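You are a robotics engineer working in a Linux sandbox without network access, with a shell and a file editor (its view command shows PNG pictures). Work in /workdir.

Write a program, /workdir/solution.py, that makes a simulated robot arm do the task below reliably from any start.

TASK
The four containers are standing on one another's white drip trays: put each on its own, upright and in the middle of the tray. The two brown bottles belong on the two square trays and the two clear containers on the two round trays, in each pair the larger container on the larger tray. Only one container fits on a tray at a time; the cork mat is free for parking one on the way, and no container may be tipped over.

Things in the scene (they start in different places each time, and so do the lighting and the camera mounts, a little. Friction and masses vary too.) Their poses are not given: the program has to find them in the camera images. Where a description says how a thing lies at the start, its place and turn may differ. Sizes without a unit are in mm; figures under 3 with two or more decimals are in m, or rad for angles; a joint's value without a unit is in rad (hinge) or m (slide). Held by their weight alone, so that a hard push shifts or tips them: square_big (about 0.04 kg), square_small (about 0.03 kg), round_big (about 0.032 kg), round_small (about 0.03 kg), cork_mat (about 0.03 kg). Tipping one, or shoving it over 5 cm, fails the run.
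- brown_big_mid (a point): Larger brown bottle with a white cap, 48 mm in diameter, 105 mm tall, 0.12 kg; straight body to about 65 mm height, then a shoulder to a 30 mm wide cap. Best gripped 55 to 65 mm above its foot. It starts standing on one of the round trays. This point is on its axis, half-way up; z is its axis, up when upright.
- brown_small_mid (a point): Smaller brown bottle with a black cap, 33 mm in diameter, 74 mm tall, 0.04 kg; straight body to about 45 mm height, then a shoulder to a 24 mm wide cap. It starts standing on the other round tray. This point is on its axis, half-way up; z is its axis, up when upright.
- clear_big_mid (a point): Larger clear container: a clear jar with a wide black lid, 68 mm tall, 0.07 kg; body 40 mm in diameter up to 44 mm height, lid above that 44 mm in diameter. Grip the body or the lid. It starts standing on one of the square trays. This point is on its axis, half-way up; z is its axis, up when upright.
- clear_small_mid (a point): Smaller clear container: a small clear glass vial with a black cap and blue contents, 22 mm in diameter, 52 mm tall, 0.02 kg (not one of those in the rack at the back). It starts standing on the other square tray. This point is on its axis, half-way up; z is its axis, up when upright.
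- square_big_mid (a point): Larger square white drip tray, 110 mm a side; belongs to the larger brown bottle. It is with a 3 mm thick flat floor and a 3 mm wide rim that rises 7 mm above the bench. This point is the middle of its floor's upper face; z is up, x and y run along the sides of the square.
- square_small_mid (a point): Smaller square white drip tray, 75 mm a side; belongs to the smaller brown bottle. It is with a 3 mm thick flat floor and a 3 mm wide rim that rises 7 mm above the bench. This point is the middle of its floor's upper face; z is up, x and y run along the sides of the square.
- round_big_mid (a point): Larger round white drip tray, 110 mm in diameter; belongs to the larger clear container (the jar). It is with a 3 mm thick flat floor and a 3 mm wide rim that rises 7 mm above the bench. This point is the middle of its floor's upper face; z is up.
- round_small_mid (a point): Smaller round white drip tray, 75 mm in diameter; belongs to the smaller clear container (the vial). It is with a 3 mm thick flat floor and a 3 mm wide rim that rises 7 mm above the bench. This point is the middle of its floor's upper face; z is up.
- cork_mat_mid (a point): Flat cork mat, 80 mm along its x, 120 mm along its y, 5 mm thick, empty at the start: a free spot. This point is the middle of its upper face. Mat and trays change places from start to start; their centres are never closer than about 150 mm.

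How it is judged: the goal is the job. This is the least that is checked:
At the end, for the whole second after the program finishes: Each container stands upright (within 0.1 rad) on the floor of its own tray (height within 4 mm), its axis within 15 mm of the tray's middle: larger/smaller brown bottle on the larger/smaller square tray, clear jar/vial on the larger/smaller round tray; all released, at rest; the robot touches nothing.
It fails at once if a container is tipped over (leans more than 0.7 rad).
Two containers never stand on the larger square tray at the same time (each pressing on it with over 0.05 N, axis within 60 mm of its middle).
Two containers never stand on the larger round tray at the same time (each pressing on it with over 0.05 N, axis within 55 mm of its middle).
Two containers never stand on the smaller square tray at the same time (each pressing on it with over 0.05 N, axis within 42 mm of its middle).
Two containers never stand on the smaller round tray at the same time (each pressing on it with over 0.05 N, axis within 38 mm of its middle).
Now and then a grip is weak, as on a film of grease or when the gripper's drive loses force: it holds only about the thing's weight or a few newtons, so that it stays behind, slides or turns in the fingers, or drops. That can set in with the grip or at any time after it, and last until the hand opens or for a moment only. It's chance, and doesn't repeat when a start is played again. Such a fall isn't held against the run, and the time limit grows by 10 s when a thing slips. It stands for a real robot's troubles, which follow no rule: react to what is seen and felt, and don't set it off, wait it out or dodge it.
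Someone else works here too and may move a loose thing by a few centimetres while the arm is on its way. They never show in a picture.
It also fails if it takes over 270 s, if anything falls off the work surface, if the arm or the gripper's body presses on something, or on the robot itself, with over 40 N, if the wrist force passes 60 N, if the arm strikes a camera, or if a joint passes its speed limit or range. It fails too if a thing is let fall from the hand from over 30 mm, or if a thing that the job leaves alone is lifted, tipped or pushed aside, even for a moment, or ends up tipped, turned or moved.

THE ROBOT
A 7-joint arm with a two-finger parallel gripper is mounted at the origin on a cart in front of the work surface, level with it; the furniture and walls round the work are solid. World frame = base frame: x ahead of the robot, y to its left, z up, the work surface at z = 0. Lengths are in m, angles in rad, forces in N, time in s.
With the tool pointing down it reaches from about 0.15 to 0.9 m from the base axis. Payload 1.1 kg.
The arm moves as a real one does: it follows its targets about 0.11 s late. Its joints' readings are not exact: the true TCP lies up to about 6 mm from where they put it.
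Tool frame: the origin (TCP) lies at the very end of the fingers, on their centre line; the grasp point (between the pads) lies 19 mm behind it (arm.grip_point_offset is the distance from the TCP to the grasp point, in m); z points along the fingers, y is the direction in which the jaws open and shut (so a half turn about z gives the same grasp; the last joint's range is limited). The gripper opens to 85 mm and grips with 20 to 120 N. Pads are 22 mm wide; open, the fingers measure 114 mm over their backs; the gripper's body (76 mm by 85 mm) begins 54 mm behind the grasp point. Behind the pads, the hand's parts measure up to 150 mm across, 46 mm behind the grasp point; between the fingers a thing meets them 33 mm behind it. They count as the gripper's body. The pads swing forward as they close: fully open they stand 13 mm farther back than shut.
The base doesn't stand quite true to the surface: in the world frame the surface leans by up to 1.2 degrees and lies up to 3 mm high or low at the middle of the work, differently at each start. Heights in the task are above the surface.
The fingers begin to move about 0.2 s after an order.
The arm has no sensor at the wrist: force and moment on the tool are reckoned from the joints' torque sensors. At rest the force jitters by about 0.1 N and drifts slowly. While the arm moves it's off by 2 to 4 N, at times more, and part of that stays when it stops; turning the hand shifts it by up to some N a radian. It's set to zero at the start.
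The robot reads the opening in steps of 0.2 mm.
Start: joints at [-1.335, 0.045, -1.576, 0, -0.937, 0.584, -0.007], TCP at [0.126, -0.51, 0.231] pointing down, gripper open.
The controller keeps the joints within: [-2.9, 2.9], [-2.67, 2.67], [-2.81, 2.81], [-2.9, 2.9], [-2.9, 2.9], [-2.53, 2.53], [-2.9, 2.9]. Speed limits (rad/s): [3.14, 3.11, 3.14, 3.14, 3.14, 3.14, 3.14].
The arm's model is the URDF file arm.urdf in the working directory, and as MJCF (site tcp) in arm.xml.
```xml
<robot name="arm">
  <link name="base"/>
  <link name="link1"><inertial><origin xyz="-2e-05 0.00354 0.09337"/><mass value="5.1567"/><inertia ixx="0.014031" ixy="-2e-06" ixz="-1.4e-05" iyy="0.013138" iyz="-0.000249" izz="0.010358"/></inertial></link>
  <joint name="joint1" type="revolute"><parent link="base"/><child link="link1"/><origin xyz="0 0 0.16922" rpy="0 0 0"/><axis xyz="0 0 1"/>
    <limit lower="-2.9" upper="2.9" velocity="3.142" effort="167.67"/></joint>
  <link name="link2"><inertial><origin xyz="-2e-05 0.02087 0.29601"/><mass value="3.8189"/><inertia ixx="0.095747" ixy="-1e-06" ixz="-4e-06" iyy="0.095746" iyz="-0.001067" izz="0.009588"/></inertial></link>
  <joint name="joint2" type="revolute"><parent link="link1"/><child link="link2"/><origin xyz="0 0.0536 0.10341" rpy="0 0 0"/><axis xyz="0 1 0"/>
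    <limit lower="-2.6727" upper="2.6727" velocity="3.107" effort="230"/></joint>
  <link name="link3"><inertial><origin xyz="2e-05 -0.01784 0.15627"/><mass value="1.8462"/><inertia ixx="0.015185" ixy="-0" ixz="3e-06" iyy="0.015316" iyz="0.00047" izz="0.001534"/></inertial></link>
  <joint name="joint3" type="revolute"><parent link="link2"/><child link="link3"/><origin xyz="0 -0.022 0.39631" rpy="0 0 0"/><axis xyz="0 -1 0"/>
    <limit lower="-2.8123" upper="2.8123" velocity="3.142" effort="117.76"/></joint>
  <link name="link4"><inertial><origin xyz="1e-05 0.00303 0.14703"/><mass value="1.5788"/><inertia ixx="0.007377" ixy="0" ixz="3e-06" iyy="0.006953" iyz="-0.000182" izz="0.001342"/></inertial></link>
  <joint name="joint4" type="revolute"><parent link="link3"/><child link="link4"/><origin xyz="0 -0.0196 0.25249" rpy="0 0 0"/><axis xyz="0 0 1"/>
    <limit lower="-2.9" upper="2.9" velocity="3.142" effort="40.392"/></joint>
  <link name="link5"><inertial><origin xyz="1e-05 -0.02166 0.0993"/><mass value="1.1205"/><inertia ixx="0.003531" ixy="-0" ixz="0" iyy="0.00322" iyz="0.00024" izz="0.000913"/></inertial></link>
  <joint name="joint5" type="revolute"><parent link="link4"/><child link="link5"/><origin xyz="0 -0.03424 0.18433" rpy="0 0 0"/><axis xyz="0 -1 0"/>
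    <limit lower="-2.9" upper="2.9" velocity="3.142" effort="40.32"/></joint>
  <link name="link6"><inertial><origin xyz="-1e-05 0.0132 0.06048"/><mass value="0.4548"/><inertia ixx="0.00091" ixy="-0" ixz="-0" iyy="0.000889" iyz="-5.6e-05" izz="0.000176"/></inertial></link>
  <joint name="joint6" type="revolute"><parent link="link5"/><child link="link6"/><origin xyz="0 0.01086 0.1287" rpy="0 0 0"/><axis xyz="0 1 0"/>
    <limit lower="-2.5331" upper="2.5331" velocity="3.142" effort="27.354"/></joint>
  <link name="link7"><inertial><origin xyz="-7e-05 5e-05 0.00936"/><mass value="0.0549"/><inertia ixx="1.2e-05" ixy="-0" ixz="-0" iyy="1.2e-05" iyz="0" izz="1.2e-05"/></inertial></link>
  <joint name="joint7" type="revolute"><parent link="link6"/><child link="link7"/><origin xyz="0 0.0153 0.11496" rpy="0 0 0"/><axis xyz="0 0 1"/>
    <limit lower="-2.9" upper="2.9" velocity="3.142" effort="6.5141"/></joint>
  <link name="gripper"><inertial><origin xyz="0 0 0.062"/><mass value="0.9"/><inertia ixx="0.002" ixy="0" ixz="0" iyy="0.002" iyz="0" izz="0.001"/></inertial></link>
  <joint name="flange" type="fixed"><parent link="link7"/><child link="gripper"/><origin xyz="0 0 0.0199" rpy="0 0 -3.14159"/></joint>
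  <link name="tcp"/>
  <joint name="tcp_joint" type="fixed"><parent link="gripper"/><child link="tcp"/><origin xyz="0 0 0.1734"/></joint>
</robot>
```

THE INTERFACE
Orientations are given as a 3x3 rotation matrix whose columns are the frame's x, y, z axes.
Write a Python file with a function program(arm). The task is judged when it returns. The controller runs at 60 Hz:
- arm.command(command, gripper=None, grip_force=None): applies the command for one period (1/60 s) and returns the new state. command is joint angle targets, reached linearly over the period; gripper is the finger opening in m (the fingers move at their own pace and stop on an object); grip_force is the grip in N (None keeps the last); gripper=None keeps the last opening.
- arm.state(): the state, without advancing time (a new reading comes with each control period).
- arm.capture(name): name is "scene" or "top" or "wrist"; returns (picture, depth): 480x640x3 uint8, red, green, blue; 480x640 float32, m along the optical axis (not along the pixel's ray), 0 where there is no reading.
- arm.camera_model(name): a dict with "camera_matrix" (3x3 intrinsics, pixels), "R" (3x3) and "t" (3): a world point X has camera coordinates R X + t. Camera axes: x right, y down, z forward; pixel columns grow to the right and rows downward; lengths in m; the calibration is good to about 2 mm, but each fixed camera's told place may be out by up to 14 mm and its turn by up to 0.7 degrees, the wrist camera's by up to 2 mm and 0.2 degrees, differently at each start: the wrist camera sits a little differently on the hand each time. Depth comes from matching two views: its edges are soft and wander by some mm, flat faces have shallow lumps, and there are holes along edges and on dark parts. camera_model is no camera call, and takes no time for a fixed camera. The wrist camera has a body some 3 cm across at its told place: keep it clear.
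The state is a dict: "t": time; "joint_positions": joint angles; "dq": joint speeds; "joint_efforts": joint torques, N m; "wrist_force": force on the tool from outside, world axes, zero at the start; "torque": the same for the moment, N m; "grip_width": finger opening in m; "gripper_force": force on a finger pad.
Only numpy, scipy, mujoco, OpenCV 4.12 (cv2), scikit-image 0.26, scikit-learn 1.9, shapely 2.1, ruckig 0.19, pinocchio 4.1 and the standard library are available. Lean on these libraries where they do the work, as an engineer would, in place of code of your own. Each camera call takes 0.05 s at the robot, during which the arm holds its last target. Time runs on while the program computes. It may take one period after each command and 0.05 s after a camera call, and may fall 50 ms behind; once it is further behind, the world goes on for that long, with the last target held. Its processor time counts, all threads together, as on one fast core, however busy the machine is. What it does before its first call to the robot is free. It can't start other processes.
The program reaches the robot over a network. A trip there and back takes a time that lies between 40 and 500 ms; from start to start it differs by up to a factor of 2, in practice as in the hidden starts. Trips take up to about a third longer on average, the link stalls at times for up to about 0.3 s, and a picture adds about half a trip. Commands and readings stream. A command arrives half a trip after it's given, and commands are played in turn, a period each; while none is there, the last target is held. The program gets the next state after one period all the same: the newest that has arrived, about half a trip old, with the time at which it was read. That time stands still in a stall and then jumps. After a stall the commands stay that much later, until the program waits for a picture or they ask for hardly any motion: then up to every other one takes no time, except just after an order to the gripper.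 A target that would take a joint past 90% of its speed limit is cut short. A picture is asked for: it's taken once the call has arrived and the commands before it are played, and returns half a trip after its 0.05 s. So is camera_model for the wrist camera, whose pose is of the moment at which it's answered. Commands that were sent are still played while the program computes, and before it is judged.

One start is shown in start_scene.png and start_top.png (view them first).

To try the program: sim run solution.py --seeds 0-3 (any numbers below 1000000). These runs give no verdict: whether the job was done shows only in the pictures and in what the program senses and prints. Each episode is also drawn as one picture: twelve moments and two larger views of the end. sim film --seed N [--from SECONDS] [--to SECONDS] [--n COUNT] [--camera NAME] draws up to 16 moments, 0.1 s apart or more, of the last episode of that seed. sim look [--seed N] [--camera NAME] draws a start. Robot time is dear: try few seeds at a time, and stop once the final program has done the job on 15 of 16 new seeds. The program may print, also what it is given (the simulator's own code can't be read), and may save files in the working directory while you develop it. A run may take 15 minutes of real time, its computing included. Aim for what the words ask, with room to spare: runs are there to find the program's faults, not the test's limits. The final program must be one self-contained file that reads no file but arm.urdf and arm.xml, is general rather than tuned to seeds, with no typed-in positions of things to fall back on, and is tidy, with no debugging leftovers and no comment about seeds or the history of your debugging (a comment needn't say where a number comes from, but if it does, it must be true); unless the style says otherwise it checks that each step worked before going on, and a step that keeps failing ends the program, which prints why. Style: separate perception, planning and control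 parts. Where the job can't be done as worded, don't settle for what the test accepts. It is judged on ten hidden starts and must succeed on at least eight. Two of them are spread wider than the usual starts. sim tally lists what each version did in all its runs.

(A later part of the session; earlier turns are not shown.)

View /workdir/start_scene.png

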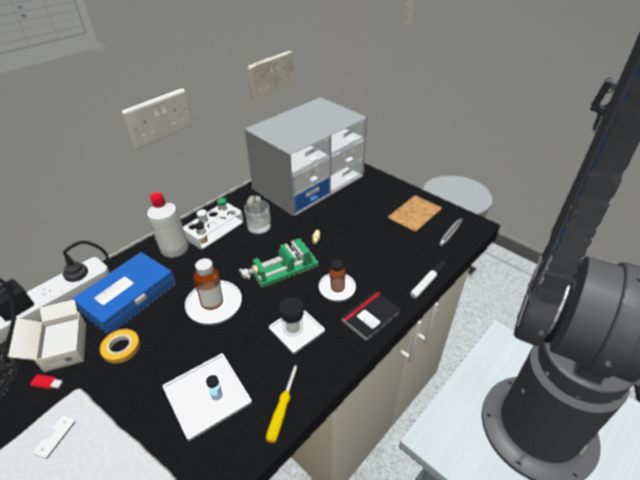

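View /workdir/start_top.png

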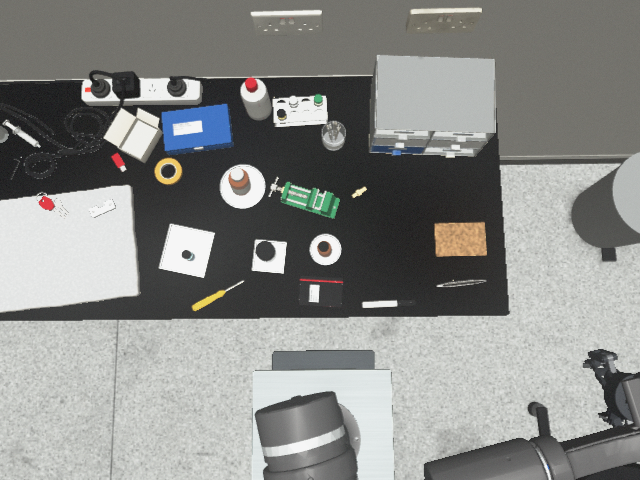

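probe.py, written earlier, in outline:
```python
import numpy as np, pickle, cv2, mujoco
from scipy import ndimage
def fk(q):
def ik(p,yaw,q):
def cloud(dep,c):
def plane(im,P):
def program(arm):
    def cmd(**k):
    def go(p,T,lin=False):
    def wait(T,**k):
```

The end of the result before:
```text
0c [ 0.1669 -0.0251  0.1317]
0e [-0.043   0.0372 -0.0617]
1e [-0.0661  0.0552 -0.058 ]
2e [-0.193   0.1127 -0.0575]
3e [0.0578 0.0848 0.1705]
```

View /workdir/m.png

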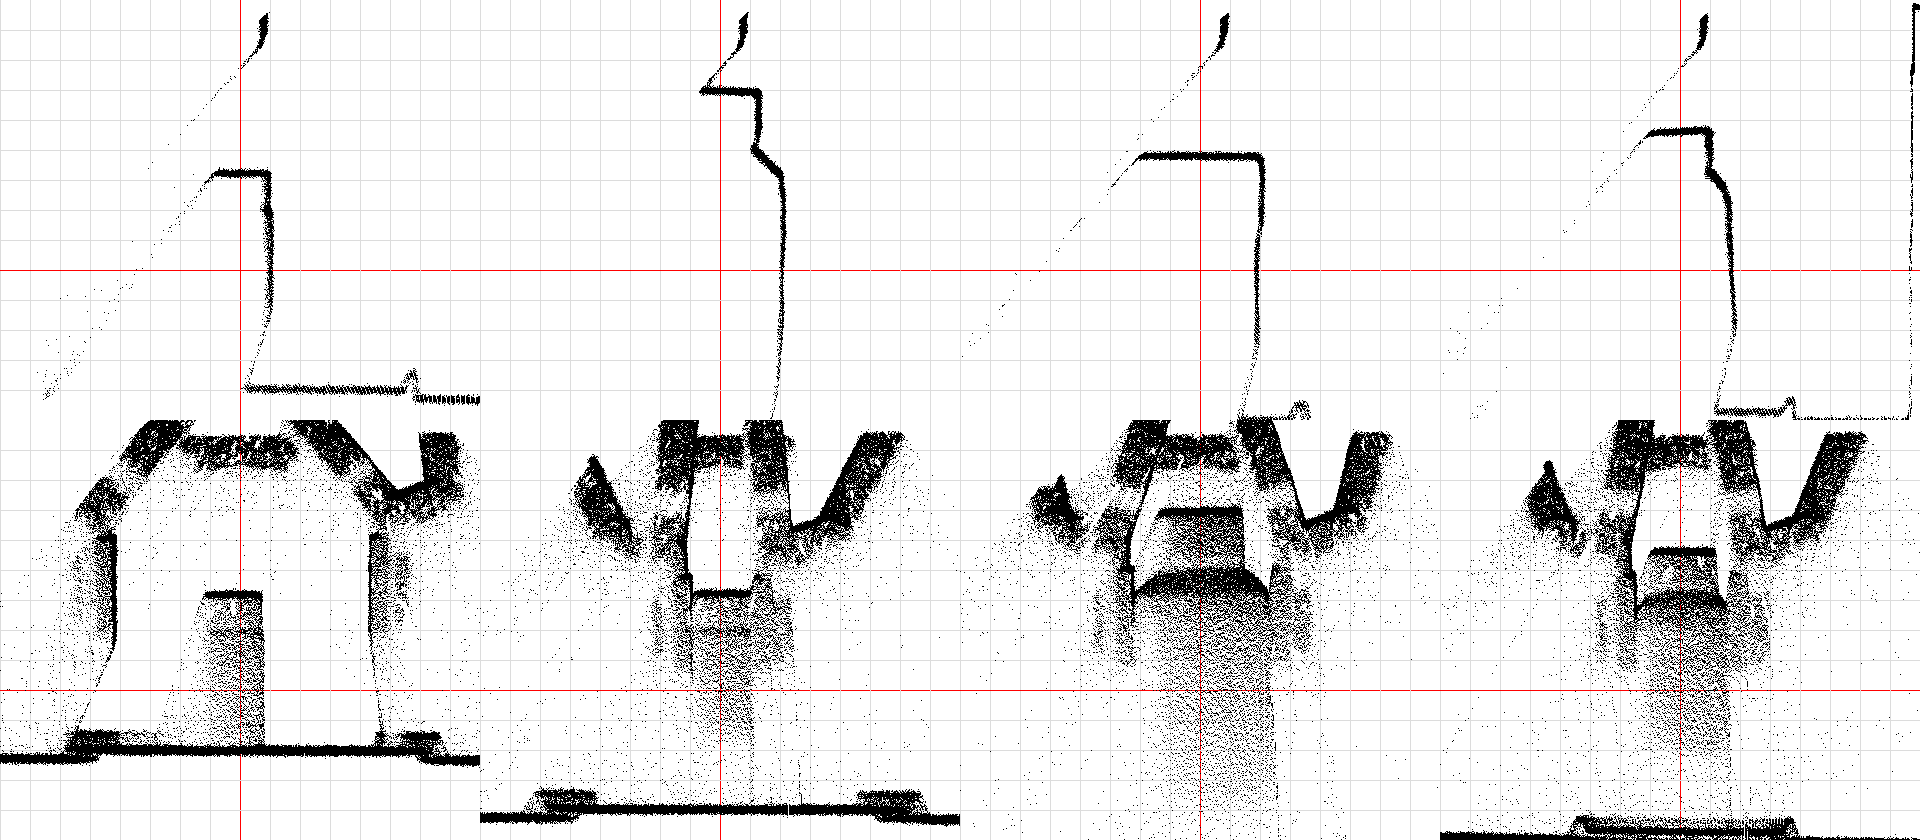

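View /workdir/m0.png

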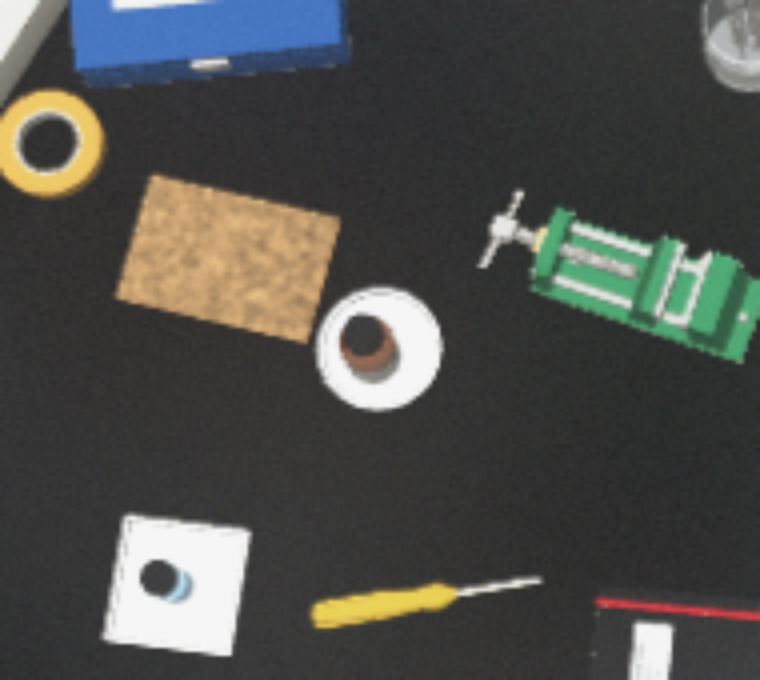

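```bash
cd /workdir; cat > solution.py <<'E'
"""Put four containers on their own drip trays, parking one on the cork mat when needed.

The top camera finds the trays and the mat roughly and maps the clutter; the wrist camera
measures everything the hand acts on, just before it acts. Containers are carried low and
round the clutter, so that one that slips lands on its foot on the bare bench.

Positions are in the bench frame: the base frame, tilted and shifted so that the bench is z = 0.
A hand pose is (x, y, z, twist) of the TCP with the fingers pointing down; twist is the
direction of the tool's x axis (the camera's side), counted from the line out from the base.
"""
from dataclasses import dataclass

import cv2
import mujoco
import numpy as np
import ruckig
from scipy import ndimage, optimize
from scipy.spatial.transform import Rotation
from shapely.geometry import MultiPoint
from skimage.graph import route_through_array


# ======================================================================================
# What is known beforehand
# ======================================================================================

@dataclass(frozen=True)
class Station:
    """A tray or the mat."""
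    name: str
    size: tuple     # along its x and y
    round: bool
    floor: float    # height of the face that a container stands on
    top: float      # height of its highest part


@dataclass(frozen=True)
class Container:
    name: str
    outline: tuple  # (radius, height) corners, from the rim of the cap down to the foot
    tip: float      # height of the TCP above the foot when it is gripped
    home: Station

    @property
    def height(self):
        return self.outline[0][1]

    @property
    def cap_radius(self):
        return self.outline[0][0]

    @property
    def radius(self):
        return max(r for r, _ in self.outline)

    @property
    def opening(self):
        """Finger opening for reaching round it."""
        return min(MAX_OPENING, 2 * self.radius + 0.038)


SQUARE_BIG = Station("larger square tray", (0.110, 0.110), False, 0.003, 0.007)
SQUARE_SMALL = Station("smaller square tray", (0.075, 0.075), False, 0.003, 0.007)
ROUND_BIG = Station("larger round tray", (0.110, 0.110), True, 0.003, 0.007)
ROUND_SMALL = Station("smaller round tray", (0.075, 0.075), True, 0.003, 0.007)
MAT = Station("cork mat", (0.080, 0.120), False, 0.005, 0.005)
STATIONS = (SQUARE_BIG, ROUND_BIG, SQUARE_SMALL, ROUND_SMALL, MAT)

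CONTAINERS = (
    Container("larger brown bottle",
              ((0.015, 0.105), (0.015, 0.085), (0.024, 0.075), (0.024, 0.0)), 0.044, SQUARE_BIG),
    Container("smaller brown bottle",
              ((0.012, 0.074), (0.012, 0.060), (0.0165, 0.052), (0.0165, 0.0)), 0.024, SQUARE_SMALL),
    Container("jar",
              ((0.022, 0.068), (0.022, 0.044), (0.020, 0.044), (0.020, 0.0)), 0.029, ROUND_BIG),
    Container("vial",
              ((0.0105, 0.052), (0.0105, 0.040), (0.011, 0.040), (0.011, 0.0)), 0.017, ROUND_SMALL),
)

PERIOD = 1 / 60
TIME_LIMIT = 270.0
MAX_OPENING = 0.085
GRIP_FORCE = 30.0
MAX_TWIST = 2.75         # keeps the last joint inside its range
LOOK_HEIGHT = 0.21       # TCP height for looking and for travelling empty
CARRY_HEIGHT = 0.018     # of a carried container's foot above the bare bench
CENTRED = 0.007          # a container farther than this from its tray's middle is set again
SEARCH = 0.08            # how far from its last known place a thing is looked for


class Failure(Exception):
    """The job cannot be carried on."""


def distance(a, b):
    return float(np.hypot(a[0] - b[0], a[1] - b[1]))


def heading(pose):
    """Direction of the tool's x axis on the bench, for one pose or an array of them."""
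    pose = np.asarray(pose)
    return np.arctan2(pose[..., 1], pose[..., 0]) + pose[..., 3]


# ======================================================================================
# Perception
# ======================================================================================

def transform(rotation=np.eye(3), shift=(0, 0, 0)):
    matrix = np.eye(4)
    matrix[:3, :3], matrix[:3, 3] = rotation, shift
    return matrix


def apply(matrix, points):
    return points @ matrix[:3, :3].T + matrix[:3, 3]


def camera_pose(model):
    """Camera-to-base transform of a camera model."""
    return np.linalg.inv(transform(model["R"], model["t"]))


class View:
    """A colour and depth picture, with a 3-D point (NaN if none) for each pixel."""

    def __init__(self, picture, depth, intrinsics, pose, tool=None):
        self.picture, self.intrinsics, self.pose, self.tool = picture, intrinsics, pose, tool
        rows, columns = np.indices(depth.shape, dtype=np.float32)
        depth = np.where(depth > 0, depth, np.nan)
        self.points = apply(pose, np.dstack([
            (columns - intrinsics[0, 2]) / intrinsics[0, 0] * depth,
            (rows - intrinsics[1, 2]) / intrinsics[1, 1] * depth, depth]))
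        self.plane = np.zeros(3)
        self.heights = self.points[..., 2]

    def level(self, tolerance):
        """Fit the dark bench, expected within tolerance of z = 0, and measure heights from it."""
        points = self.points[::4, ::4]
        grey = cv2.cvtColor(self.picture, cv2.COLOR_RGB2GRAY)[::4, ::4]
        points = points[(np.abs(points[..., 2]) < tolerance) & (grey < 110)]
        if len(points) < 300:
            return self
        terms = np.c_[points[:, :2], np.ones(len(points))]
        plane = np.array([0, 0, np.median(points[:, 2])])
        for share in (1.0, 0.6, 0.4, 0.25, 0.15, 0.12):
            near = np.abs(terms @ plane - points[:, 2]) < share * tolerance
            plane = np.linalg.lstsq(terms[near], points[near, 2], rcond=None)[0]
        self.plane = plane
        self.heights = self.points[..., 2] - self.ground(self.points)
        return self

    def ground(self, at):
        """z of the bench under a place, as this view has it."""
        at = np.asarray(at)
        return at[..., :2] @ self.plane[:2] + self.plane[2]

    def levelling(self):
        """The transform that takes the fitted bench to z = 0."""
        turn = Rotation.align_vectors([[0, 0, 1]], [[-self.plane[0], -self.plane[1], 1]])[0].as_matrix()
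        return transform(turn, turn @ [0, 0, -self.plane[2]])

    def robot_pixels(self):
        """Pixels that show the robot, or the blurred depth round it. The hand must be up."""
        lowest = LOOK_HEIGHT - 0.015 if self.tool is None else self.tool[2, 3] - 0.005
        return cv2.dilate((self.heights > lowest).astype(np.uint8), np.ones((21, 21))) > 0

    def project(self, xy, height):
        """Pixel coordinates of places at a height above the bench."""
        points = np.dstack([xy, self.ground(xy) + height])
        pixels = apply(np.linalg.inv(self.pose), points) @ self.intrinsics.T
        return (pixels[..., :2] / pixels[..., 2:]).astype(np.float32)


def station_evidence(view, cork):
    """Per pixel: +1 for flat tray (or cork) colour, -1 for other flat ground, 0 where it is hidden."""
    picture = cv2.blur(view.picture, (3, 3))
    hue, saturation, value = cv2.split(cv2.cvtColor(picture, cv2.COLOR_RGB2HSV))
    limit = 0.018 if view.tool is None else 0.012
    hidden = cv2.morphologyEx((view.heights > limit).astype(np.uint8), cv2.MORPH_CLOSE, np.ones((7, 7))) > 0
    flat = np.abs(view.heights) < limit
    if not flat.any():
        return np.zeros(flat.shape, np.float32)
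    bench = np.percentile(value[flat], 25)
    if cork:
        match = (hue > 5) & (hue < 28) & (saturation > 65) & (value > bench + 30)
    else:
        match = (saturation < 65) & (value > bench + 0.35 * (255 - bench))
    evidence = np.where(match & ~(view.heights < -limit), 1, -1).astype(np.float32)
    evidence[hidden] = 0
    return evidence


def outside_by(station, x, y, turn):
    """How far places, given from a station's middle, lie outside its edge (negative: inside)."""
    if station.round:
        return np.hypot(x, y) - station.size[0] / 2
    c, s = np.cos(turn), np.sin(turn)
    return np.maximum(np.abs(c * x + s * y) - station.size[0] / 2, np.abs(c * y - s * x) - station.size[1] / 2)


def find_station(view, station, centre, reach, cell):
    """Match a station's outline within reach (along x, along y) of centre.

    Returns (middle, turn), or None if too little of such an outline shows.
    """
    band = 0.005
    half = int((np.hypot(*station.size) / 2 + band) / cell) + 1
    steps = [int(r / cell) for r in reach]
    axes = [c + cell * np.arange(-n - half, n + half + 1) for c, n in zip(centre, steps)]
    pixels = view.project(np.dstack(np.meshgrid(*axes, indexing="ij")), 0.005)
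    plan = cv2.remap(station_evidence(view, station is MAT), pixels, None, cv2.INTER_LINEAR)
    x, y = cell * np.mgrid[-half:half + 1, -half:half + 1]

    def match(turn):
        gap = outside_by(station, x, y, turn)
        template = (np.clip(-gap / cell, -1, 1) * (np.abs(gap) < band)).astype(np.float32)
        template /= np.abs(template).sum()
        scores = cv2.matchTemplate(plan, template, cv2.TM_CCORR)
        i, j = np.unravel_index(scores.argmax(), scores.shape)
        shown = np.abs(plan[i:i + 2 * half + 1, j:j + 2 * half + 1] * template).sum()
        return scores[i, j], shown, turn, i, j

    if station.round:
        best = match(0.0)
    else:
        period = 90 if station.size[0] == station.size[1] else 180
        best = max(match(turn) for turn in np.radians(np.arange(0, period, 6)))
        best = max([best] + [match(best[2] + turn) for turn in np.radians([-3, -1.5, 1.5, 3])])
    score, shown, turn, i, j = best
    if score < 0.28 or score < 0.7 * shown:
        return None
    return np.array([axes[0][i + half], axes[1][j + half]]), turn


def find_container(view, container, centre, reach):
    """Find an upright container by its cap: a flat disc of the right size at the right height.

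    Returns (place of its axis, height of its foot above the bench), or None.
    """
    xy, feet = view.points[..., :2], view.heights - container.height
    near = np.linalg.norm(xy - centre, axis=2) < reach + container.radius
    band = cv2.morphologyEx((near & (feet > -0.004) & (feet < 0.012)).astype(np.uint8),
                            cv2.MORPH_OPEN, np.ones((2, 2)))
    labels, count = ndimage.label(cv2.morphologyEx(band, cv2.MORPH_CLOSE, np.ones((7, 7))))
    found = []
    for label in range(1, count + 1):
        blob = (labels == label) & (band > 0)
        if blob.sum() < 40:
            continue
        foot = np.percentile(feet[blob], 70)
        cap = blob & (np.abs(feet - foot) < 0.0025)
        if cap.sum() < 30:
            continue
        disc = MultiPoint(cv2.convexHull(xy[cap].astype(np.float32))[:, 0]).convex_hull
        if disc.area == 0:
            continue
        middle = np.array(disc.centroid.coords[0])
        size = np.sqrt(disc.area / np.pi)
        roundness = 4 * np.pi * disc.area / disc.length ** 2
        inner = feet[near][np.linalg.norm(xy[near] - middle, axis=1) < 0.7 * container.cap_radius]
        solid = len(inner) > 15 and np.mean(np.abs(inner - foot) < 0.003) > 0.7
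        if solid and roundness > 0.9 and abs(size - container.cap_radius) < 0.0035:
            found.append((middle, float(np.median(inner))))
    return min(found, key=lambda f: distance(f[0], centre), default=None)


@dataclass
class Hold:
    """How a container sits between the fingers."""
    ahead: float    # middle of its foot along the tool's x axis
    drop: float     # middle of its foot below the TCP
    lean: float     # of its top towards the tool's x axis


def find_held(view, container):
    """Fit the container's outline to the slice of points midway between the fingers."""
    points = apply(np.linalg.inv(view.tool), view.points[view.heights > 0.012])
    x, y, up = points[:, 0], points[:, 1], -points[:, 2]
    keep = (np.abs(y) < 0.004) & (np.abs(x) < 0.05) & (up > -0.03) & (up < 0.068)
    if keep.sum() < 150:
        return None
    section = np.c_[x[keep], up[keep]][::keep.sum() // 150]
    corners = np.array([(-container.cap_radius, container.height), *container.outline])
    starts, edges = corners[:-1], np.diff(corners, axis=0)

    def misfit(guess):
        ahead, drop, lean = guess
        c, s = np.cos(lean), np.sin(lean)
        local = ((section - [ahead, -drop]) @ [[c, s], [-s, c]])[:, None] - starts
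        along = np.clip((local * edges).sum(2) / (edges ** 2).sum(1), 0, 1)
        return np.linalg.norm(local - along[..., None] * edges, axis=2).min(1)

    top = np.percentile(section[:, 1], 85)
    fits = [optimize.least_squares(
        misfit, [-np.sin(lean) * container.height * 0.7, np.cos(lean) * container.height - top, lean],
        loss="cauchy", f_scale=0.001, x_scale=[1, 1, 20], max_nfev=30) for lean in (0, -0.35, 0.35)]
    best = min(fits, key=lambda fit: fit.cost)
    return Hold(*best.x) if np.mean(best.fun < 0.002) > 0.6 else None


class Terrain:
    """Heights of what stands on the bench, on a grid that covers the arm's reach ahead."""
    CELL = 0.005
    CORNER = np.array([0.2, -0.7])
    SHAPE = (150, 280)

    def __init__(self):
        self.xy = self.CORNER + self.CELL * (np.dstack(np.indices(self.SHAPE)) + 0.5)
        self.close = np.zeros(self.SHAPE, np.float32)   # as the wrist camera last saw it
        self.far = np.zeros(self.SHAPE, np.float32)     # as the top camera last saw it
        self.bench = np.zeros(self.SHAPE, bool)

    @classmethod
    def cells(cls, xy):
        index = np.floor((xy - cls.CORNER) / cls.CELL).astype(int)
        return tuple(np.clip(index[..., k], 0, cls.SHAPE[k] - 1) for k in (0, 1))

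    def add(self, view, robot_shows=True):
        keep = (view.heights > -0.02) & (np.abs(view.points[..., :2] - self.xy.mean((0, 1)))
                                         < self.CELL * np.array(self.SHAPE) / 2).all(2)
        if robot_shows:
            keep &= ~view.robot_pixels()
        heights = view.heights.astype(np.float32)
        # Lone high pixels are depth noise along edges.
        heights = np.fmin(heights, cv2.medianBlur(np.nan_to_num(heights), 3) + 0.003)
        highest = np.full(self.SHAPE, -1, np.float32)
        np.maximum.at(highest, self.cells(view.points[keep][:, :2]), heights[keep])
        seen = highest > -1
        self.bench |= ndimage.binary_closing(seen, iterations=3)
        layer, noise = (self.far, 0.012) if view.tool is None else (self.close, 0.004)
        layer[seen] = np.where(highest > noise, highest, 0)[seen]

    def erase(self, xy, radius):
        """Forget what stood at a place."""
        away = np.linalg.norm(self.xy - xy, axis=2)
        self.close[away < radius + 0.010] = 0
        self.far[away < radius + 0.018] = 0


class World:
    """The latest known places of stations, containers and clutter."""

    def __init__(self):
        self.terrain = Terrain()
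        self.stations = {}      # station -> (middle, turn)
        self.containers = {}    # container -> place of its axis

    def middle(self, station):
        return self.stations[station][0]

    def outside(self, station, xy):
        middle, turn = self.stations[station]
        return outside_by(station, xy[..., 0] - middle[0], xy[..., 1] - middle[1], turn)

    def occupants(self, station):
        return [c for c, xy in self.containers.items() if self.outside(station, xy) < c.radius / 2]

    def is_home(self, container):
        return distance(self.containers[container], self.middle(container.home)) < CENTRED

    def obstacles(self, handled=None):
        """Height grid of everything but the container being handled."""
        if handled is not None:
            self.terrain.erase(self.containers[handled], handled.radius)
        heights = np.maximum(self.terrain.close, self.terrain.far)
        for station in self.stations:
            np.maximum(heights, station.top * (self.outside(station, self.terrain.xy) < 0), out=heights)
        for container, xy in self.containers.items():
            if container is not handled:
                covered = np.linalg.norm(self.terrain.xy - xy, axis=2) < container.radius + 0.003
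                np.maximum(heights, (container.height + 0.005) * covered, out=heights)
        return heights

    def update_station(self, view, station):
        found = find_station(view, station, self.middle(station), (SEARCH, SEARCH), 0.001)
        if found is not None:
            self.stations[station] = found
        return found is not None

    def update_container(self, view, container, centre, reach=SEARCH):
        """Returns the height of its foot, or None if it is not seen."""
        found = find_container(view, container, centre, reach)
        if found is None:
            return None
        self.containers[container], foot = found
        return foot


# ======================================================================================
# Planning
# ======================================================================================

def next_move(world):
    """The next (container, station) to carry out, or None when all are home."""
    todo = [c for c in CONTAINERS if not world.is_home(c)]
    if not todo:
        return None
    ready = [c for c in todo if set(world.occupants(c.home)) <= {c}]
    if ready:
        return ready[0], ready[0].home
    in_the_way = [c for c in todo if any(c in world.occupants(o.home) for o in todo if o is not c)]
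    if world.occupants(MAT) or not in_the_way:
        raise Failure("the trays are blocked and the mat is not free")

    def detour(container):
        here, mat, home = world.containers[container], world.middle(MAT), world.middle(container.home)
        return distance(here, mat) + distance(mat, home) - distance(here, home)

    return min(in_the_way, key=detour), MAT


def hand_underside(opening, load=None):
    """Points (tool x, tool y, height above the TCP) on the underside of the hand and its load."""
    x, y = 0.007 * np.mgrid[-6:15, -11:12].reshape(2, -1)
    back = opening / 2 + 0.015
    up = np.full(x.shape, np.inf)
    up[(x > 0) & (x < 0.092) & (np.abs(y - 0.015) < 0.035)] = 0.115                 # camera and bracket
    up[(np.abs(x) < 0.043) & (np.abs(y) < 0.045)] = 0.070                           # body
    links = np.abs(x) < 0.022
    up[links] = np.minimum(0.030 + 0.8 * np.maximum(np.abs(y) - back, 0), 0.060)[links]
    up[(np.abs(x) < 0.015) & (np.abs(y) < back + 0.003)] = 0                        # fingers
    if load is not None:
        up[np.hypot(x, y) < load.radius + 0.003] = -load.tip
    return np.c_[x, y, up][np.isfinite(up)]


def widen(heights, margin):
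    size = 2 * round(margin / Terrain.CELL) + 1
    return cv2.dilate(heights, cv2.getStructuringElement(cv2.MORPH_ELLIPSE, (size, size)))


def lowest_tcp(heights, hand, poses):
    """For each pose, the TCP height at which the hand would just touch the height grid."""
    poses = np.atleast_2d(poses)
    angle = heading(poses)[:, None]
    c, s = np.cos(angle), np.sin(angle)
    xy = poses[:, None, :2] + np.dstack([c * hand[:, 0] + s * hand[:, 1], s * hand[:, 0] - c * hand[:, 1]])
    return (heights[Terrain.cells(xy)] - hand[:, 2]).max(1)


def choose_twist(heights, container, xy, preferred):
    """The twist nearest the preferred one that leaves the open hand room round a standing container."""
    twists = np.r_[preferred, np.linspace(-MAX_TWIST, MAX_TWIST, 45)]
    poses = np.c_[np.tile([*xy, 0], (len(twists), 1)), twists]
    hand = hand_underside(container.opening)
    room = sum(lowest_tcp(widen(heights, margin), hand, poses) < container.tip - 0.005
               for margin in (0, 0.005, 0.010, 0.015, 0.020, 0.025))
    if room.max() == 0:
        raise Failure(f"there is no room for the hand round the {container.name}")
    return twists[np.argmax(room - 0.5 * np.abs(twists - preferred) - 0.1 * np.abs(twists))]


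def plan_travel(heights, start, goal):
    """Poses that take the empty hand up, across above everything, and down to the goal."""
    line = np.linspace(start, goal, 60)
    height = max(goal[2], lowest_tcp(widen(heights, 0.02), hand_underside(MAX_OPENING), line).max() + 0.025)
    corners = [start, [*start[:2], max(height, start[2]), start[3]], [*goal[:2], height, goal[3]], goal]
    return np.array(corners)


@dataclass
class Route:
    poses: np.ndarray
    clear: np.ndarray   # per pose: whether the container could be stood on the bare bench there
    stops: list         # indices of the poses at which the hold is checked


def plan_carry(world, container, start, goal):
    """A low route for a held container that keeps, where it can, over the bare bench."""
    terrain, heights = world.terrain, world.obstacles(container)
    hand, wide = hand_underside(2 * container.radius, container), widen(heights, 0.015)
    lowest = CARRY_HEIGHT + container.tip
    free = ndimage.distance_transform_edt((heights == 0) & terrain.bench) * terrain.CELL - container.radius

    def poses_at(xy):
        gone, left = (np.linalg.norm(xy - end[:2], axis=1) for end in (start, goal))
        twist = start[3] + (goal[3] - start[3]) * gone / np.maximum(gone + left, 1e-6)
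        poses = np.c_[xy, np.zeros(len(xy)), twist]
        poses[:, 2] = np.maximum(lowest_tcp(wide, hand, poses) + 0.011, lowest)
        return poses

    grid = terrain.xy[::2, ::2]
    lift = poses_at(grid.reshape(-1, 2))[:, 2].reshape(grid.shape[:2]) - lowest
    reach = np.linalg.norm(grid, axis=2)
    cost = (1 + 120 * lift + 4 * (free[::2, ::2] < 0.008) + 2 * np.exp(-np.maximum(free[::2, ::2], 0) / 0.015)
            + 100 * (~ndimage.binary_erosion(terrain.bench, iterations=8)[::2, ::2] | (reach < 0.3) | (reach > 0.78)))
    ends = [[index // 2 for index in terrain.cells(end[:2])] for end in (start, goal)]
    cells = np.array(route_through_array(cost, *ends)[0])
    xy = np.vstack([start[:2], grid[cells[1:-1, 0], cells[1:-1, 1]], goal[:2]])

    along = np.r_[0, np.cumsum(np.linalg.norm(np.diff(xy, axis=0), axis=1) + 1e-9)]
    step = 0.002
    samples = np.linspace(0, along[-1], int(along[-1] / step) + 5)
    xy = np.c_[np.interp(samples, along, xy[:, 0]), np.interp(samples, along, xy[:, 1])]
    # Mirroring the path through its ends keeps them in place while its corners are rounded.
    xy = ndimage.gaussian_filter1d(np.pad(xy, ((40, 40), (0, 0)), "reflect", reflect_type="odd"), 8, axis=0)[40:-40]
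    poses = poses_at(xy)
    ramps = (poses[:, 2] - 1.5 * np.abs(samples[:, None] - samples)).max(1)
    poses[:, 2] = ndimage.gaussian_filter1d(ndimage.maximum_filter1d(ramps, 9), 3, mode="nearest")

    clear = free[terrain.cells(xy)] > 0.008
    stops, last = [], 0
    for stretch, in ndimage.find_objects(ndimage.label(clear)[0]):
        end = stretch.stop - 3
        if end - stretch.start > 10 and (end - last) * step > 0.09:
            count = int(np.ceil((end - stretch.start) * step / 0.25))
            stops += [int(i) for i in np.linspace(stretch.start, end, count + 1)[1:]]
            last = end
    return Route(poses, clear, stops + [len(poses) - 1])


# ======================================================================================
# Control
# ======================================================================================

@dataclass(frozen=True)
class Pace:
    speed: float
    acceleration: float
    turn_rate: float


FAST = Pace(0.45, 1.2, 1.5)
CARRYING = Pace(0.14, 0.35, 0.9)
CAREFUL = Pace(0.08, 0.3, 0.8)
CREEP = Pace(0.012, 0.1, 0.2)


class Robot:
    """Straight-fingered Cartesian motion, the gripper and the cameras, all in the bench frame."""

    def __init__(self, arm, model):
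        self.arm, self.model, self.data = arm, model, mujoco.MjData(model)
        self.state = arm.state()
        self.joints = np.array(self.state["joint_positions"])
        self.wrist_bend = self.joints[5]
        self.base = np.eye(4)
        wrist, top = arm.camera_model("wrist"), arm.camera_model("top")
        self.wrist_intrinsics, self.top_intrinsics = wrist["camera_matrix"], top["camera_matrix"]
        self.wrist_mount = np.linalg.inv(self.tool(self.joints)) @ camera_pose(wrist)
        self.top_pose = camera_pose(top)
        self.pose = None
        self.rebase(np.eye(4))

    def rebase(self, correction):
        """Change the bench frame, without moving."""
        self.base = correction @ self.base
        tool = self.tool(self.joints)
        twist = np.arctan2(tool[1, 0], tool[0, 0]) - np.arctan2(tool[1, 3], tool[0, 3])
        self.pose = np.r_[tool[:3, 3], (twist + np.pi) % (2 * np.pi) - np.pi]

    def tool(self, joints):
        self.data.qpos[:] = joints
        mujoco.mj_kinematics(self.model, self.data)
        site = self.data.site("tcp")
        return self.base @ transform(site.xmat.reshape(3, 3), site.xpos)

    def solve(self, pose):
        """Joint angles for a pose near the present one; the sixth joint keeps its angle."""
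        c, s = np.cos(heading(pose)), np.sin(heading(pose))
        wanted = np.array([[c, s, 0], [s, -c, 0], [0, 0, -1]])
        joints, jacobian, to_base = self.joints.copy(), np.zeros((7, 7)), self.base[:3, :3].T
        jacobian[6, 5] = 1
        for _ in range(3):
            tool = self.tool(joints)
            mujoco.mj_comPos(self.model, self.data)
            mujoco.mj_jacSite(self.model, self.data, jacobian[:3], jacobian[3:6], self.model.site("tcp").id)
            turn = cv2.Rodrigues(wanted @ tool[:3, :3].T)[0].ravel()
            error = np.r_[to_base @ (pose[:3] - tool[:3, 3]), to_base @ turn, self.wrist_bend - joints[5]]
            joints += np.linalg.solve(jacobian, error)
        if np.abs(error).max() > 0.002 or (np.abs(joints) > self.model.jnt_range[:, 1] - 0.03).any():
            raise Failure(f"the hand cannot reach {np.round(pose, 3)}")
        return joints

    def step(self, **gripper):
        self.state = self.arm.command(self.joints, **gripper)

    def wait(self, seconds):
        for _ in range(round(seconds / PERIOD)):
            self.step()

    def follow(self, poses, pace, alarm=None):
        """Move through poses, braking if alarm(state) sounds.

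        Returns None, or after an alarm the index of the last pose passed.
        """
        poses = np.vstack([self.pose, poses])
        lengths = np.linalg.norm(np.diff(poses, axis=0) * [1, 1, 1, pace.speed / pace.turn_rate], axis=1)
        along = np.r_[0, np.cumsum(lengths + 1e-9)]
        timing, order, now = ruckig.Ruckig(1, PERIOD), ruckig.InputParameter(1), ruckig.OutputParameter(1)
        order.target_position = [along[-1]]
        order.max_velocity, order.max_acceleration = [pace.speed], [pace.acceleration]
        order.max_jerk = [8 * pace.acceleration]
        braking, result = False, ruckig.Result.Working
        while result == ruckig.Result.Working:
            result = timing.update(order, now)
            now.pass_to_input(order)
            self.pose = np.array([np.interp(now.new_position[0], along, column) for column in poses.T])
            self.joints += np.clip(self.solve(self.pose) - self.joints, -2.5 * PERIOD, 2.5 * PERIOD)
            self.step()
            if not braking and alarm is not None and alarm(self.state):
                braking = True
                order.control_interface = ruckig.ControlInterface.Velocity
        return max(int(np.searchsorted(along, now.new_position[0])) - 2, 0) if braking else None

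    def move(self, pose, pace, alarm=None):
        """Move in a straight line. Returns whether no alarm sounded."""
        if np.abs(np.asarray(pose) - self.pose).max() < 1e-4:
            return True
        return self.follow([pose], pace, alarm) is None

    def move_z(self, z, pace, alarm=None):
        return self.move([*self.pose[:2], z, self.pose[3]], pace, alarm)

    def pushed(self, limit):
        """An alarm for an upward force on the hand beyond the present one."""
        before = self.state["wrist_force"][2]
        return lambda state: state["wrist_force"][2] - before > limit

    def grip(self, opening):
        """Order a finger opening and wait until the fingers are there or have stopped on something."""
        first = width = self.state["grip_width"]
        start = since = self.state["t"]
        self.step(gripper=opening, grip_force=GRIP_FORCE)
        while abs(self.state["grip_width"] - opening) > 0.002 and self.state["t"] < start + 3.5:
            if abs(self.state["grip_width"] - width) > 0.0003:
                width, since = self.state["grip_width"], self.state["t"]
            elif abs(width - first) > 0.003 and self.state["t"] > since + 0.25:
                break
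            self.step()

    def look(self):
        """A wrist camera view, taken once the arm has come to rest."""
        self.wait(0.25)
        picture, depth = self.arm.capture("wrist")
        self.state = self.arm.state()
        for _ in range(30):
            if np.abs(self.state["joint_positions"] - self.joints).max() < 0.002:
                break
            self.step()
        tool = self.tool(self.state["joint_positions"])
        return View(picture, depth, self.wrist_intrinsics, tool @ self.wrist_mount, tool)

    def top_view(self, shot=None):
        return View(*(shot or self.arm.capture("top")), self.top_intrinsics, self.top_pose)


# ======================================================================================
# The job
# ======================================================================================

class Job:
    TRIES = 4   # failed attempts allowed for each container

    def __init__(self, robot):
        self.robot, self.world = robot, World()

    def report(self, message):
        print(f"{self.robot.state['t']:6.1f} s  {message}")

    def run(self):
        self.survey()
        failures = dict.fromkeys(CONTAINERS, 0)
        for _ in range(16):
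            move = next_move(self.world)
            if move is None:
                self.inspect_all()
                move = next_move(self.world)
            if move is None:
                self.report("done: every container stands in the middle of its own tray")
                return
            container, station = move
            if self.robot.state["t"] > TIME_LIMIT - 15:
                raise Failure(f"no time is left to move the {container.name}")
            self.report(f"{container.name} -> {station.name}")
            trouble = self.transfer(container, station)
            if trouble:
                self.report(f"{container.name}: {trouble}")
                failures[container] += 1
                if failures[container] >= self.TRIES:
                    raise Failure(f"moving the {container.name} keeps failing: {trouble}")
        raise Failure("the containers do not stay where they are put")

    # ---- looking ----

    def hover(self, xy, twist=None, height=LOOK_HEIGHT):
        """Take the empty hand above a place and return a view of it."""
        robot = self.robot
        goal = np.array([*xy, height, robot.pose[3] if twist is None else twist])
        for pose in plan_travel(self.world.obstacles(), robot.pose, goal)[1:]:
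            robot.move(pose, FAST)
        view = robot.look().level(0.015)
        self.world.terrain.add(view)
        return view

    def survey(self):
        """Find the stations from above, then measure each, and what stands on it, from close by."""
        robot, world = self.robot, self.world
        rough = {}
        for _ in range(3):
            shot = robot.arm.capture("top")
            robot.top_pose = robot.top_view(shot).level(0.05).levelling() @ robot.top_pose
            view = robot.top_view(shot)
            extent = Terrain.CELL * np.array(Terrain.SHAPE) / 2
            rough = {s: rough.get(s) or find_station(view, s, Terrain.CORNER + extent, extent, 0.002)
                     for s in STATIONS}
            if all(rough.values()):
                break
        else:
            raise Failure("not seen from above: " + ", ".join(s.name for s in STATIONS if not rough[s]))
        world.stations.update(rough)
        world.terrain.add(view, robot_shows=False)

        views = []
        for station in sorted(STATIONS, key=lambda s: distance(world.middle(s), robot.pose)):
            views.append(self.inspect(station, [c for c in CONTAINERS if c not in world.containers]))
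        for container in CONTAINERS:
            if container not in world.containers:
                self.search(container)

        # The wrist camera's measurements correct the top camera's pose and give the bench's lean.
        pairs = [np.float32([1000 * places[s][0] for s in STATIONS]) for places in (rough, world.stations)]
        fit = cv2.estimateAffinePartial2D(*pairs, ransacReprojThreshold=8)[0]
        turn = Rotation.from_euler("z", np.arctan2(fit[1, 0], fit[0, 0])).as_matrix()
        shift = np.median(pairs[1] - pairs[0] @ turn[:2, :2].T, axis=0) / 1000
        robot.top_pose = transform(turn, [*shift, 0]) @ robot.top_pose
        robot.rebase(min(views, key=lambda v: abs(v.tool[1, 3])).levelling())
        world.terrain.far[:] = 0
        world.terrain.add(robot.top_view(shot), robot_shows=False)

    def inspect(self, station, containers):
        """Look at a station from above, and at any of the containers that stand on or by it."""
        world = self.world
        for height in (LOOK_HEIGHT, LOOK_HEIGHT + 0.08):
            view = self.hover(world.middle(station), height=height)
            if world.update_station(view, station):
                for container in containers:
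                    world.update_container(view, container, world.middle(station), 0.06)
                return view
        raise Failure(f"the {station.name} cannot be found")

    def inspect_all(self):
        """Check that nothing has been moved since it was put down."""
        for container in sorted(CONTAINERS, key=lambda c: distance(self.world.containers[c], self.robot.pose)):
            view = self.inspect(container.home, [])
            if self.world.update_container(view, container, self.world.containers[container]) is None:
                self.search(container)

    def search(self, container):
        """Look more widely for a container that is not where it was expected."""
        world = self.world
        places = [world.containers[container]] if container in world.containers else []
        for place in places + [world.middle(s) for s in STATIONS]:
            view = self.hover(place, height=LOOK_HEIGHT + 0.08)
            if world.update_container(view, container, place, 0.2) is not None:
                return
        raise Failure(f"the {container.name} is not standing anywhere in sight")

    def locate(self, container, twist=None):
        """Measure a container from above, searching for it if need be."""
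        place = self.world.containers[container]
        view = self.hover(place, twist)
        if self.world.update_container(view, container, place) is None:
            self.search(container)
        return view

    # ---- handling: each step returns None, or what went wrong ----

    def transfer(self, container, station):
        trouble = self.reach(container)
        if trouble:
            return trouble
        trouble = self.grasp(container) or self.carry(container, station)
        self.release(container)
        view = self.locate(container)
        if trouble:
            return trouble
        self.world.update_station(view, station)
        error = distance(self.world.containers[container], self.world.middle(station))
        self.report(f"{container.name} stands {1000 * error:.1f} mm from the middle of the {station.name}")
        return "it was not set down in the middle" if error > (0.03 if station is MAT else CENTRED) else None

    def reach(self, container):
        """Bring the open fingers down round a container."""
        robot, world = self.robot, self.world
        robot.step(gripper=container.opening)
        for _ in range(3):
            twist = choose_twist(world.obstacles(container), container, world.containers[container], robot.pose[3])
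            self.locate(container, twist)
            world.terrain.add(robot.top_view())
            place, heights = world.containers[container], world.obstacles(container)
            twist = choose_twist(heights, container, place, robot.pose[3])
            robot.move([*place, robot.pose[2], twist], FAST)
            robot.move_z(container.height + 0.02, FAST)
            view = robot.look().level(0.015)
            foot = world.update_container(view, container, place)
            if foot is not None and distance(world.containers[container], place) < 0.008:
                break
            self.report(f"the {container.name} is not where it was; looking again")
        else:
            return "it does not keep still"
        place = world.containers[container]
        if robot.move([*place, view.ground(place) + foot + container.tip, twist], CAREFUL, robot.pushed(12)):
            return None
        robot.move_z(LOOK_HEIGHT, CAREFUL)
        return "the hand touched something on its way down"

    def grasp(self, container):
        """Close the fingers; check their width and force."""
        self.robot.grip(0.0)
        state = self.robot.state
        if abs(state["grip_width"] - 2 * container.radius) > 0.005:
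            return f"the fingers closed to {1000 * state['grip_width']:.0f} mm"
        if state["gripper_force"] < GRIP_FORCE / 2:
            return "the grip is weak"
        return None

    def carry(self, container, station):
        """Lift the gripped container and stand it on a station, or sooner if it slips."""
        robot, world = self.robot, self.world
        width = robot.state["grip_width"]

        def loosened(state):
            return abs(state["grip_width"] - width) > 0.002 or state["gripper_force"] < GRIP_FORCE / 2

        def check():
            view = robot.look().level(0.015)
            hold = find_held(view, container) if robot.state["grip_width"] > container.cap_radius else None
            firm = (hold is not None and not loosened(robot.state)
                    and hold.drop < container.tip + 0.004 and abs(hold.lean) < 0.1)
            return view, hold, firm

        floor = robot.pose[2] - container.tip
        robot.move_z(CARRY_HEIGHT + container.tip, CAREFUL, loosened)
        view, hold, firm = check()
        if not firm:
            return self.abandon(container, hold, floor)

        goal = world.middle(station)
        twist = choose_twist(world.obstacles(container), container, goal, robot.pose[3])
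        route = plan_carry(world, container, robot.pose, np.array([*goal, 0, twist]))
        robot.move(route.poses[0], CARRYING)
        index = 0
        while index < route.stops[-1]:
            stop = next(i for i in route.stops if i > index)
            if not firm:
                stop = next((i for i in range(index + 5, stop) if route.clear[i - 4:i + 1].all()), stop)
            halt = robot.follow(route.poses[index + 1:stop + 1], CARRYING, loosened if firm else None)
            index = stop if halt is None else index + 1 + halt
            view, hold, firm = check()
            if hold is None or (not firm and route.clear[index]):
                return self.abandon(container, hold, view.ground(robot.pose))

        for _ in range(3):
            if not world.update_station(view, station):
                self.report(f"the {station.name} is hidden; using its last known place")
            if distance(world.middle(station), robot.pose) < 0.008 or not firm:
                break
            self.report(f"the {station.name} is not where it was; following it")
            goal = world.middle(station)
            twist = choose_twist(world.obstacles(container), container, goal, robot.pose[3])
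            route = plan_carry(world, container, robot.pose, np.array([*goal, 0, twist]))
            robot.move(route.poses[0], CARRYING)
            robot.follow(route.poses[1:], CARRYING)
            view, hold, firm = check()
        if not firm:
            return self.abandon(container, hold, view.ground(robot.pose) + station.floor)
        goal = world.middle(station)
        self.set_down(container, hold, goal, view.ground(goal) + station.floor)
        return None

    def abandon(self, container, hold, floor):
        """Stand a slipping container down where it is, so that it can be gripped afresh."""
        robot = self.robot
        self.world.containers[container] = robot.pose[:2].copy()
        if hold is None:
            return "it slipped out of the fingers"
        angle = heading(robot.pose)
        self.set_down(container, hold, robot.pose[:2] + hold.ahead * np.array([np.cos(angle), np.sin(angle)]), floor)
        return f"it slipped {1000 * (hold.drop - container.tip):.0f} mm and leans {hold.lean:.2f} rad"

    def set_down(self, container, hold, place, floor):
        """Lower the held container until its foot is on the floor at a place."""
        robot = self.robot
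        angle = heading(robot.pose)
        xy = place - hold.ahead * np.array([np.cos(angle), np.sin(angle)])
        contact = floor + hold.drop + container.radius * abs(np.sin(hold.lean))
        robot.move([*xy, robot.pose[2], robot.pose[3]], CAREFUL)
        if robot.move_z(min(contact + 0.003, robot.pose[2]), CAREFUL, robot.pushed(10)):
            robot.move_z(min(contact - 0.0005, robot.pose[2]), CREEP, robot.pushed(6))
        robot.wait(0.15)
        self.world.containers[container] = np.array(place)

    def release(self, container):
        robot = self.robot
        robot.grip(container.opening)
        if robot.state["grip_width"] < container.opening - 0.008:
            robot.grip(container.opening)
        if robot.state["grip_width"] < 2 * container.radius + 0.004:
            raise Failure("the fingers do not open")
        robot.move_z(max(LOOK_HEIGHT, robot.pose[2]), FAST)


def program(arm):
    model = mujoco.MjModel.from_xml_path("arm.xml")
    job = Job(Robot(arm, model))
    try:
        job.run()
    except Failure as failure:
        job.report(f"stopped: {failure}")
    job.robot.wait(0.3)
E
cat > t.py <<'E'
import pickle,time,numpy as np,mujoco
from solution import *
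from probe import fk
np.set_printoptions(precision=4,suppress=True)
def top(im,dep,c):
    v=View(im,dep,c['camera_matrix'],camera_pose(c)).level(.05);print(v.plane)
    v=View(im,dep,c['camera_matrix'],v.levelling()@camera_pose(c))
    e=Terrain.CELL*np.array(Terrain.SHAPE)/2;r={}
    for s in STATIONS:
        t=time.process_time();r[s]=find_station(v,s,Terrain.CORNER+e,e,.002);print(s.name,r[s],round(time.process_time()-t,2))
    return r
for k in (0,1):
    o=pickle.load(open(f'd/p{k}.pkl','rb'));top(*o['top'][0],o['top'][1])
out=pickle.load(open('d/s2.pkl','rb'));r=top(*out['top'][:3])
for k,(im,dep,c,s,p) in out.items():
    if k[0] not in '0123' or 'sc' in k: continue
    pp,R=fk(s['joint_positions']);t=time.process_time()
    v=View(im,dep,c['camera_matrix'],camera_pose(c),transform(R,pp)).level(.015);t1=time.process_time()
    j=int(k[0]);C=CONTAINERS[[3,0,2,1][j]];S=STATIONS[[0,1,2,3][j]]
    a=find_station(v,S,p[:2],(.08,.08),.001);t2=time.process_time()
    b=[find_container(v,c,p[:2],.08) for c in CONTAINERS];t3=time.process_time()
    h=find_held(v,C) if k[1] in 'de' else None;t4=time.process_time()
    print(k,a,b,h,np.diff([t,t1,t2,t3,t4]).round(2))
E
python t.py
```

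```text
[-0.0191  0.0078  0.0051]
larger square tray (array([0.619, 0.198]), np.float64(0.2617993877991494)) 0.05
larger round tray (array([ 0.513, -0.29 ]), 0.0) 0.02
smaller square tray (array([0.429, 0.052]), np.float64(1.5184364492350668)) 0.05
smaller round tray (array([0.377, 0.26 ]), 0.0) 0.02
cork mat (array([ 0.485, -0.13 ]), np.float64(2.9321531433504737)) 0.08
[-0.0024  0.0125  0.0127]
larger square tray (array([ 0.469, -0.14 ]), np.float64(1.2828170002158321)) 0.05
larger round tray (array([0.631, 0.192]), 0.0) 0.02
smaller square tray (array([0.443, 0.074]), np.float64(0.13089969389957473)) 0.05
smaller round tray (array([0.467, 0.28 ]), 0.0) 0.02
cork mat (array([ 0.581, -0.268]), np.float64(0.0)) 0.08
[0.0083 0.0186 0.0095]
larger square tray (array([0.451, 0.226]), np.float64(1.335176877775662)) 0.05
larger round tray (array([0.435, 0.088]), 0.0) 0.02
smaller square tray (array([ 0.445, -0.156]), np.float64(1.3089969389957472)) 0.05
smaller round tray (array([ 0.591, -0.334]), 0.0) 0.02
cork mat (array([0.603, 0.218]), np.float64(0.1832595714594046)) 0.09
0a (array([0.4309, 0.2194]), np.float64(1.335176877775662)) [None, None, None, None] None [0.01 0.06 0.04 0.  ]
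0b (array([0.4303, 0.221 ]), np.float64(1.335176877775662)) [None, None, None, None] None [0.01 0.07 0.04 0.  ]
0c (array([0.4303, 0.221 ]), np.float64(1.361356816555577)) [None, None, None, None] None [0.01 0.06 0.06 0.  ]
0d (array([0.4323, 0.221 ]), np.float64(1.335176877775662)) [None, None, None, None] Hold(ahead=np.float64(-0.0008136093294469317), drop=np.float64(0.019960864877837818), lean=np.float64(-0.00228688068324458)) [0.01 0.06 0.05 0.03]
0e (array([0.4323, 0.221 ]), np.float64(1.335176877775662)) [None, None, None, None] Hold(ahead=np.float64(-0.0005857032505445791), drop=np.float64(0.01976615667729616), lean=np.float64(-0.00535918746060705)) [0.02 0.12 0.07 0.03]
0f (array([0.4313, 0.22  ]), np.float64(1.335176877775662)) [None, None, None, None] None [0.02 0.12 0.06 0.  ]
1a (array([0.415, 0.082]), 0.0) [None, None, None, None] None [0.01 0.01 0.04 0.  ]
1b (array([0.4149, 0.0821]), 0.0) [None, None, None, None] None [0.01 0.01 0.04 0.  ]
1c (array([0.4159, 0.0831]), 0.0) [None, None, None, None] None [0.01 0.01 0.05 0.  ]
1d (array([0.4159, 0.0831]), 0.0) [None, None, None, None] Hold(ahead=np.float64(-0.00425254449061255), drop=np.float64(0.04534340505634592), lean=np.float64(0.023630754806334493)) [0.01 0.01 0.05 0.05]
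1e (array([0.4159, 0.0831]), 0.0) [None, None, None, None] Hold(ahead=np.float64(-0.003960991945726946), drop=np.float64(0.04520835236929352), lean=np.float64(0.01891945598200899)) [0.04 0.03 0.16 0.06]
1f (array([0.4159, 0.0821]), 0.0) [None, None, None, None] None [0.03 0.03 0.13 0.  ]
2a (array([ 0.4264, -0.1591]), np.float64(1.308996938995747)) [None, None, None, None] None [0.03 0.06 0.04 0.  ]
2b (array([ 0.4267, -0.1581]), np.float64(1.308996938995747)) [None, None, None, None] None [0.01 0.03 0.04 0.  ]
2c (array([ 0.4277, -0.1571]), np.float64(1.308996938995747)) [None, None, None, None] None [0.01 0.03 0.05 0.  ]
2d (array([ 0.4287, -0.1571]), np.float64(1.3089969389957472)) [None, None, None, None] Hold(ahead=np.float64(-0.0010727014959470518), drop=np.float64(0.030060999985651284), lean=np.float64(-0.006469764730918624)) [0.01 0.03 0.06 0.03]
2e (array([ 0.4287, -0.1571]), np.float64(1.3089969389957472)) [None, None, None, None] Hold(ahead=np.float64(-0.0007382656815466635), drop=np.float64(0.030087049105612183), lean=np.float64(-0.00693406917401192)) [0.03 0.06 0.1  0.03]
2f (array([ 0.4267, -0.1581]), np.float64(1.308996938995747)) [None, None, None, None] None [0.02 0.06 0.07 0.  ]
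3a (array([ 0.5733, -0.3355]), 0.0) [None, None, None, None] None [0.02 0.02 0.04 0.  ]
3b (array([ 0.5733, -0.3338]), 0.0) [None, None, None, None] None [0.01 0.01 0.05 0.  ]
3c (array([ 0.5743, -0.3338]), 0.0) [None, None, None, None] None [0.01 0.01 0.05 0.  ]
3d (array([ 0.5743, -0.3338]), 0.0) [None, None, None, None] Hold(ahead=np.float64(0.0027464939543488842), drop=np.float64(0.02782705873263384), lean=np.float64(-0.0654691416431822)) [0.01 0.01 0.07 0.04]
3e (array([ 0.5743, -0.3338]), 0.0) [None, None, None, None] Hold(ahead=np.float64(0.002408322713923084), drop=np.float64(0.02788350333336347), lean=np.float64(-0.05987638904393749)) [0.03 0.02 0.19 0.05]
```

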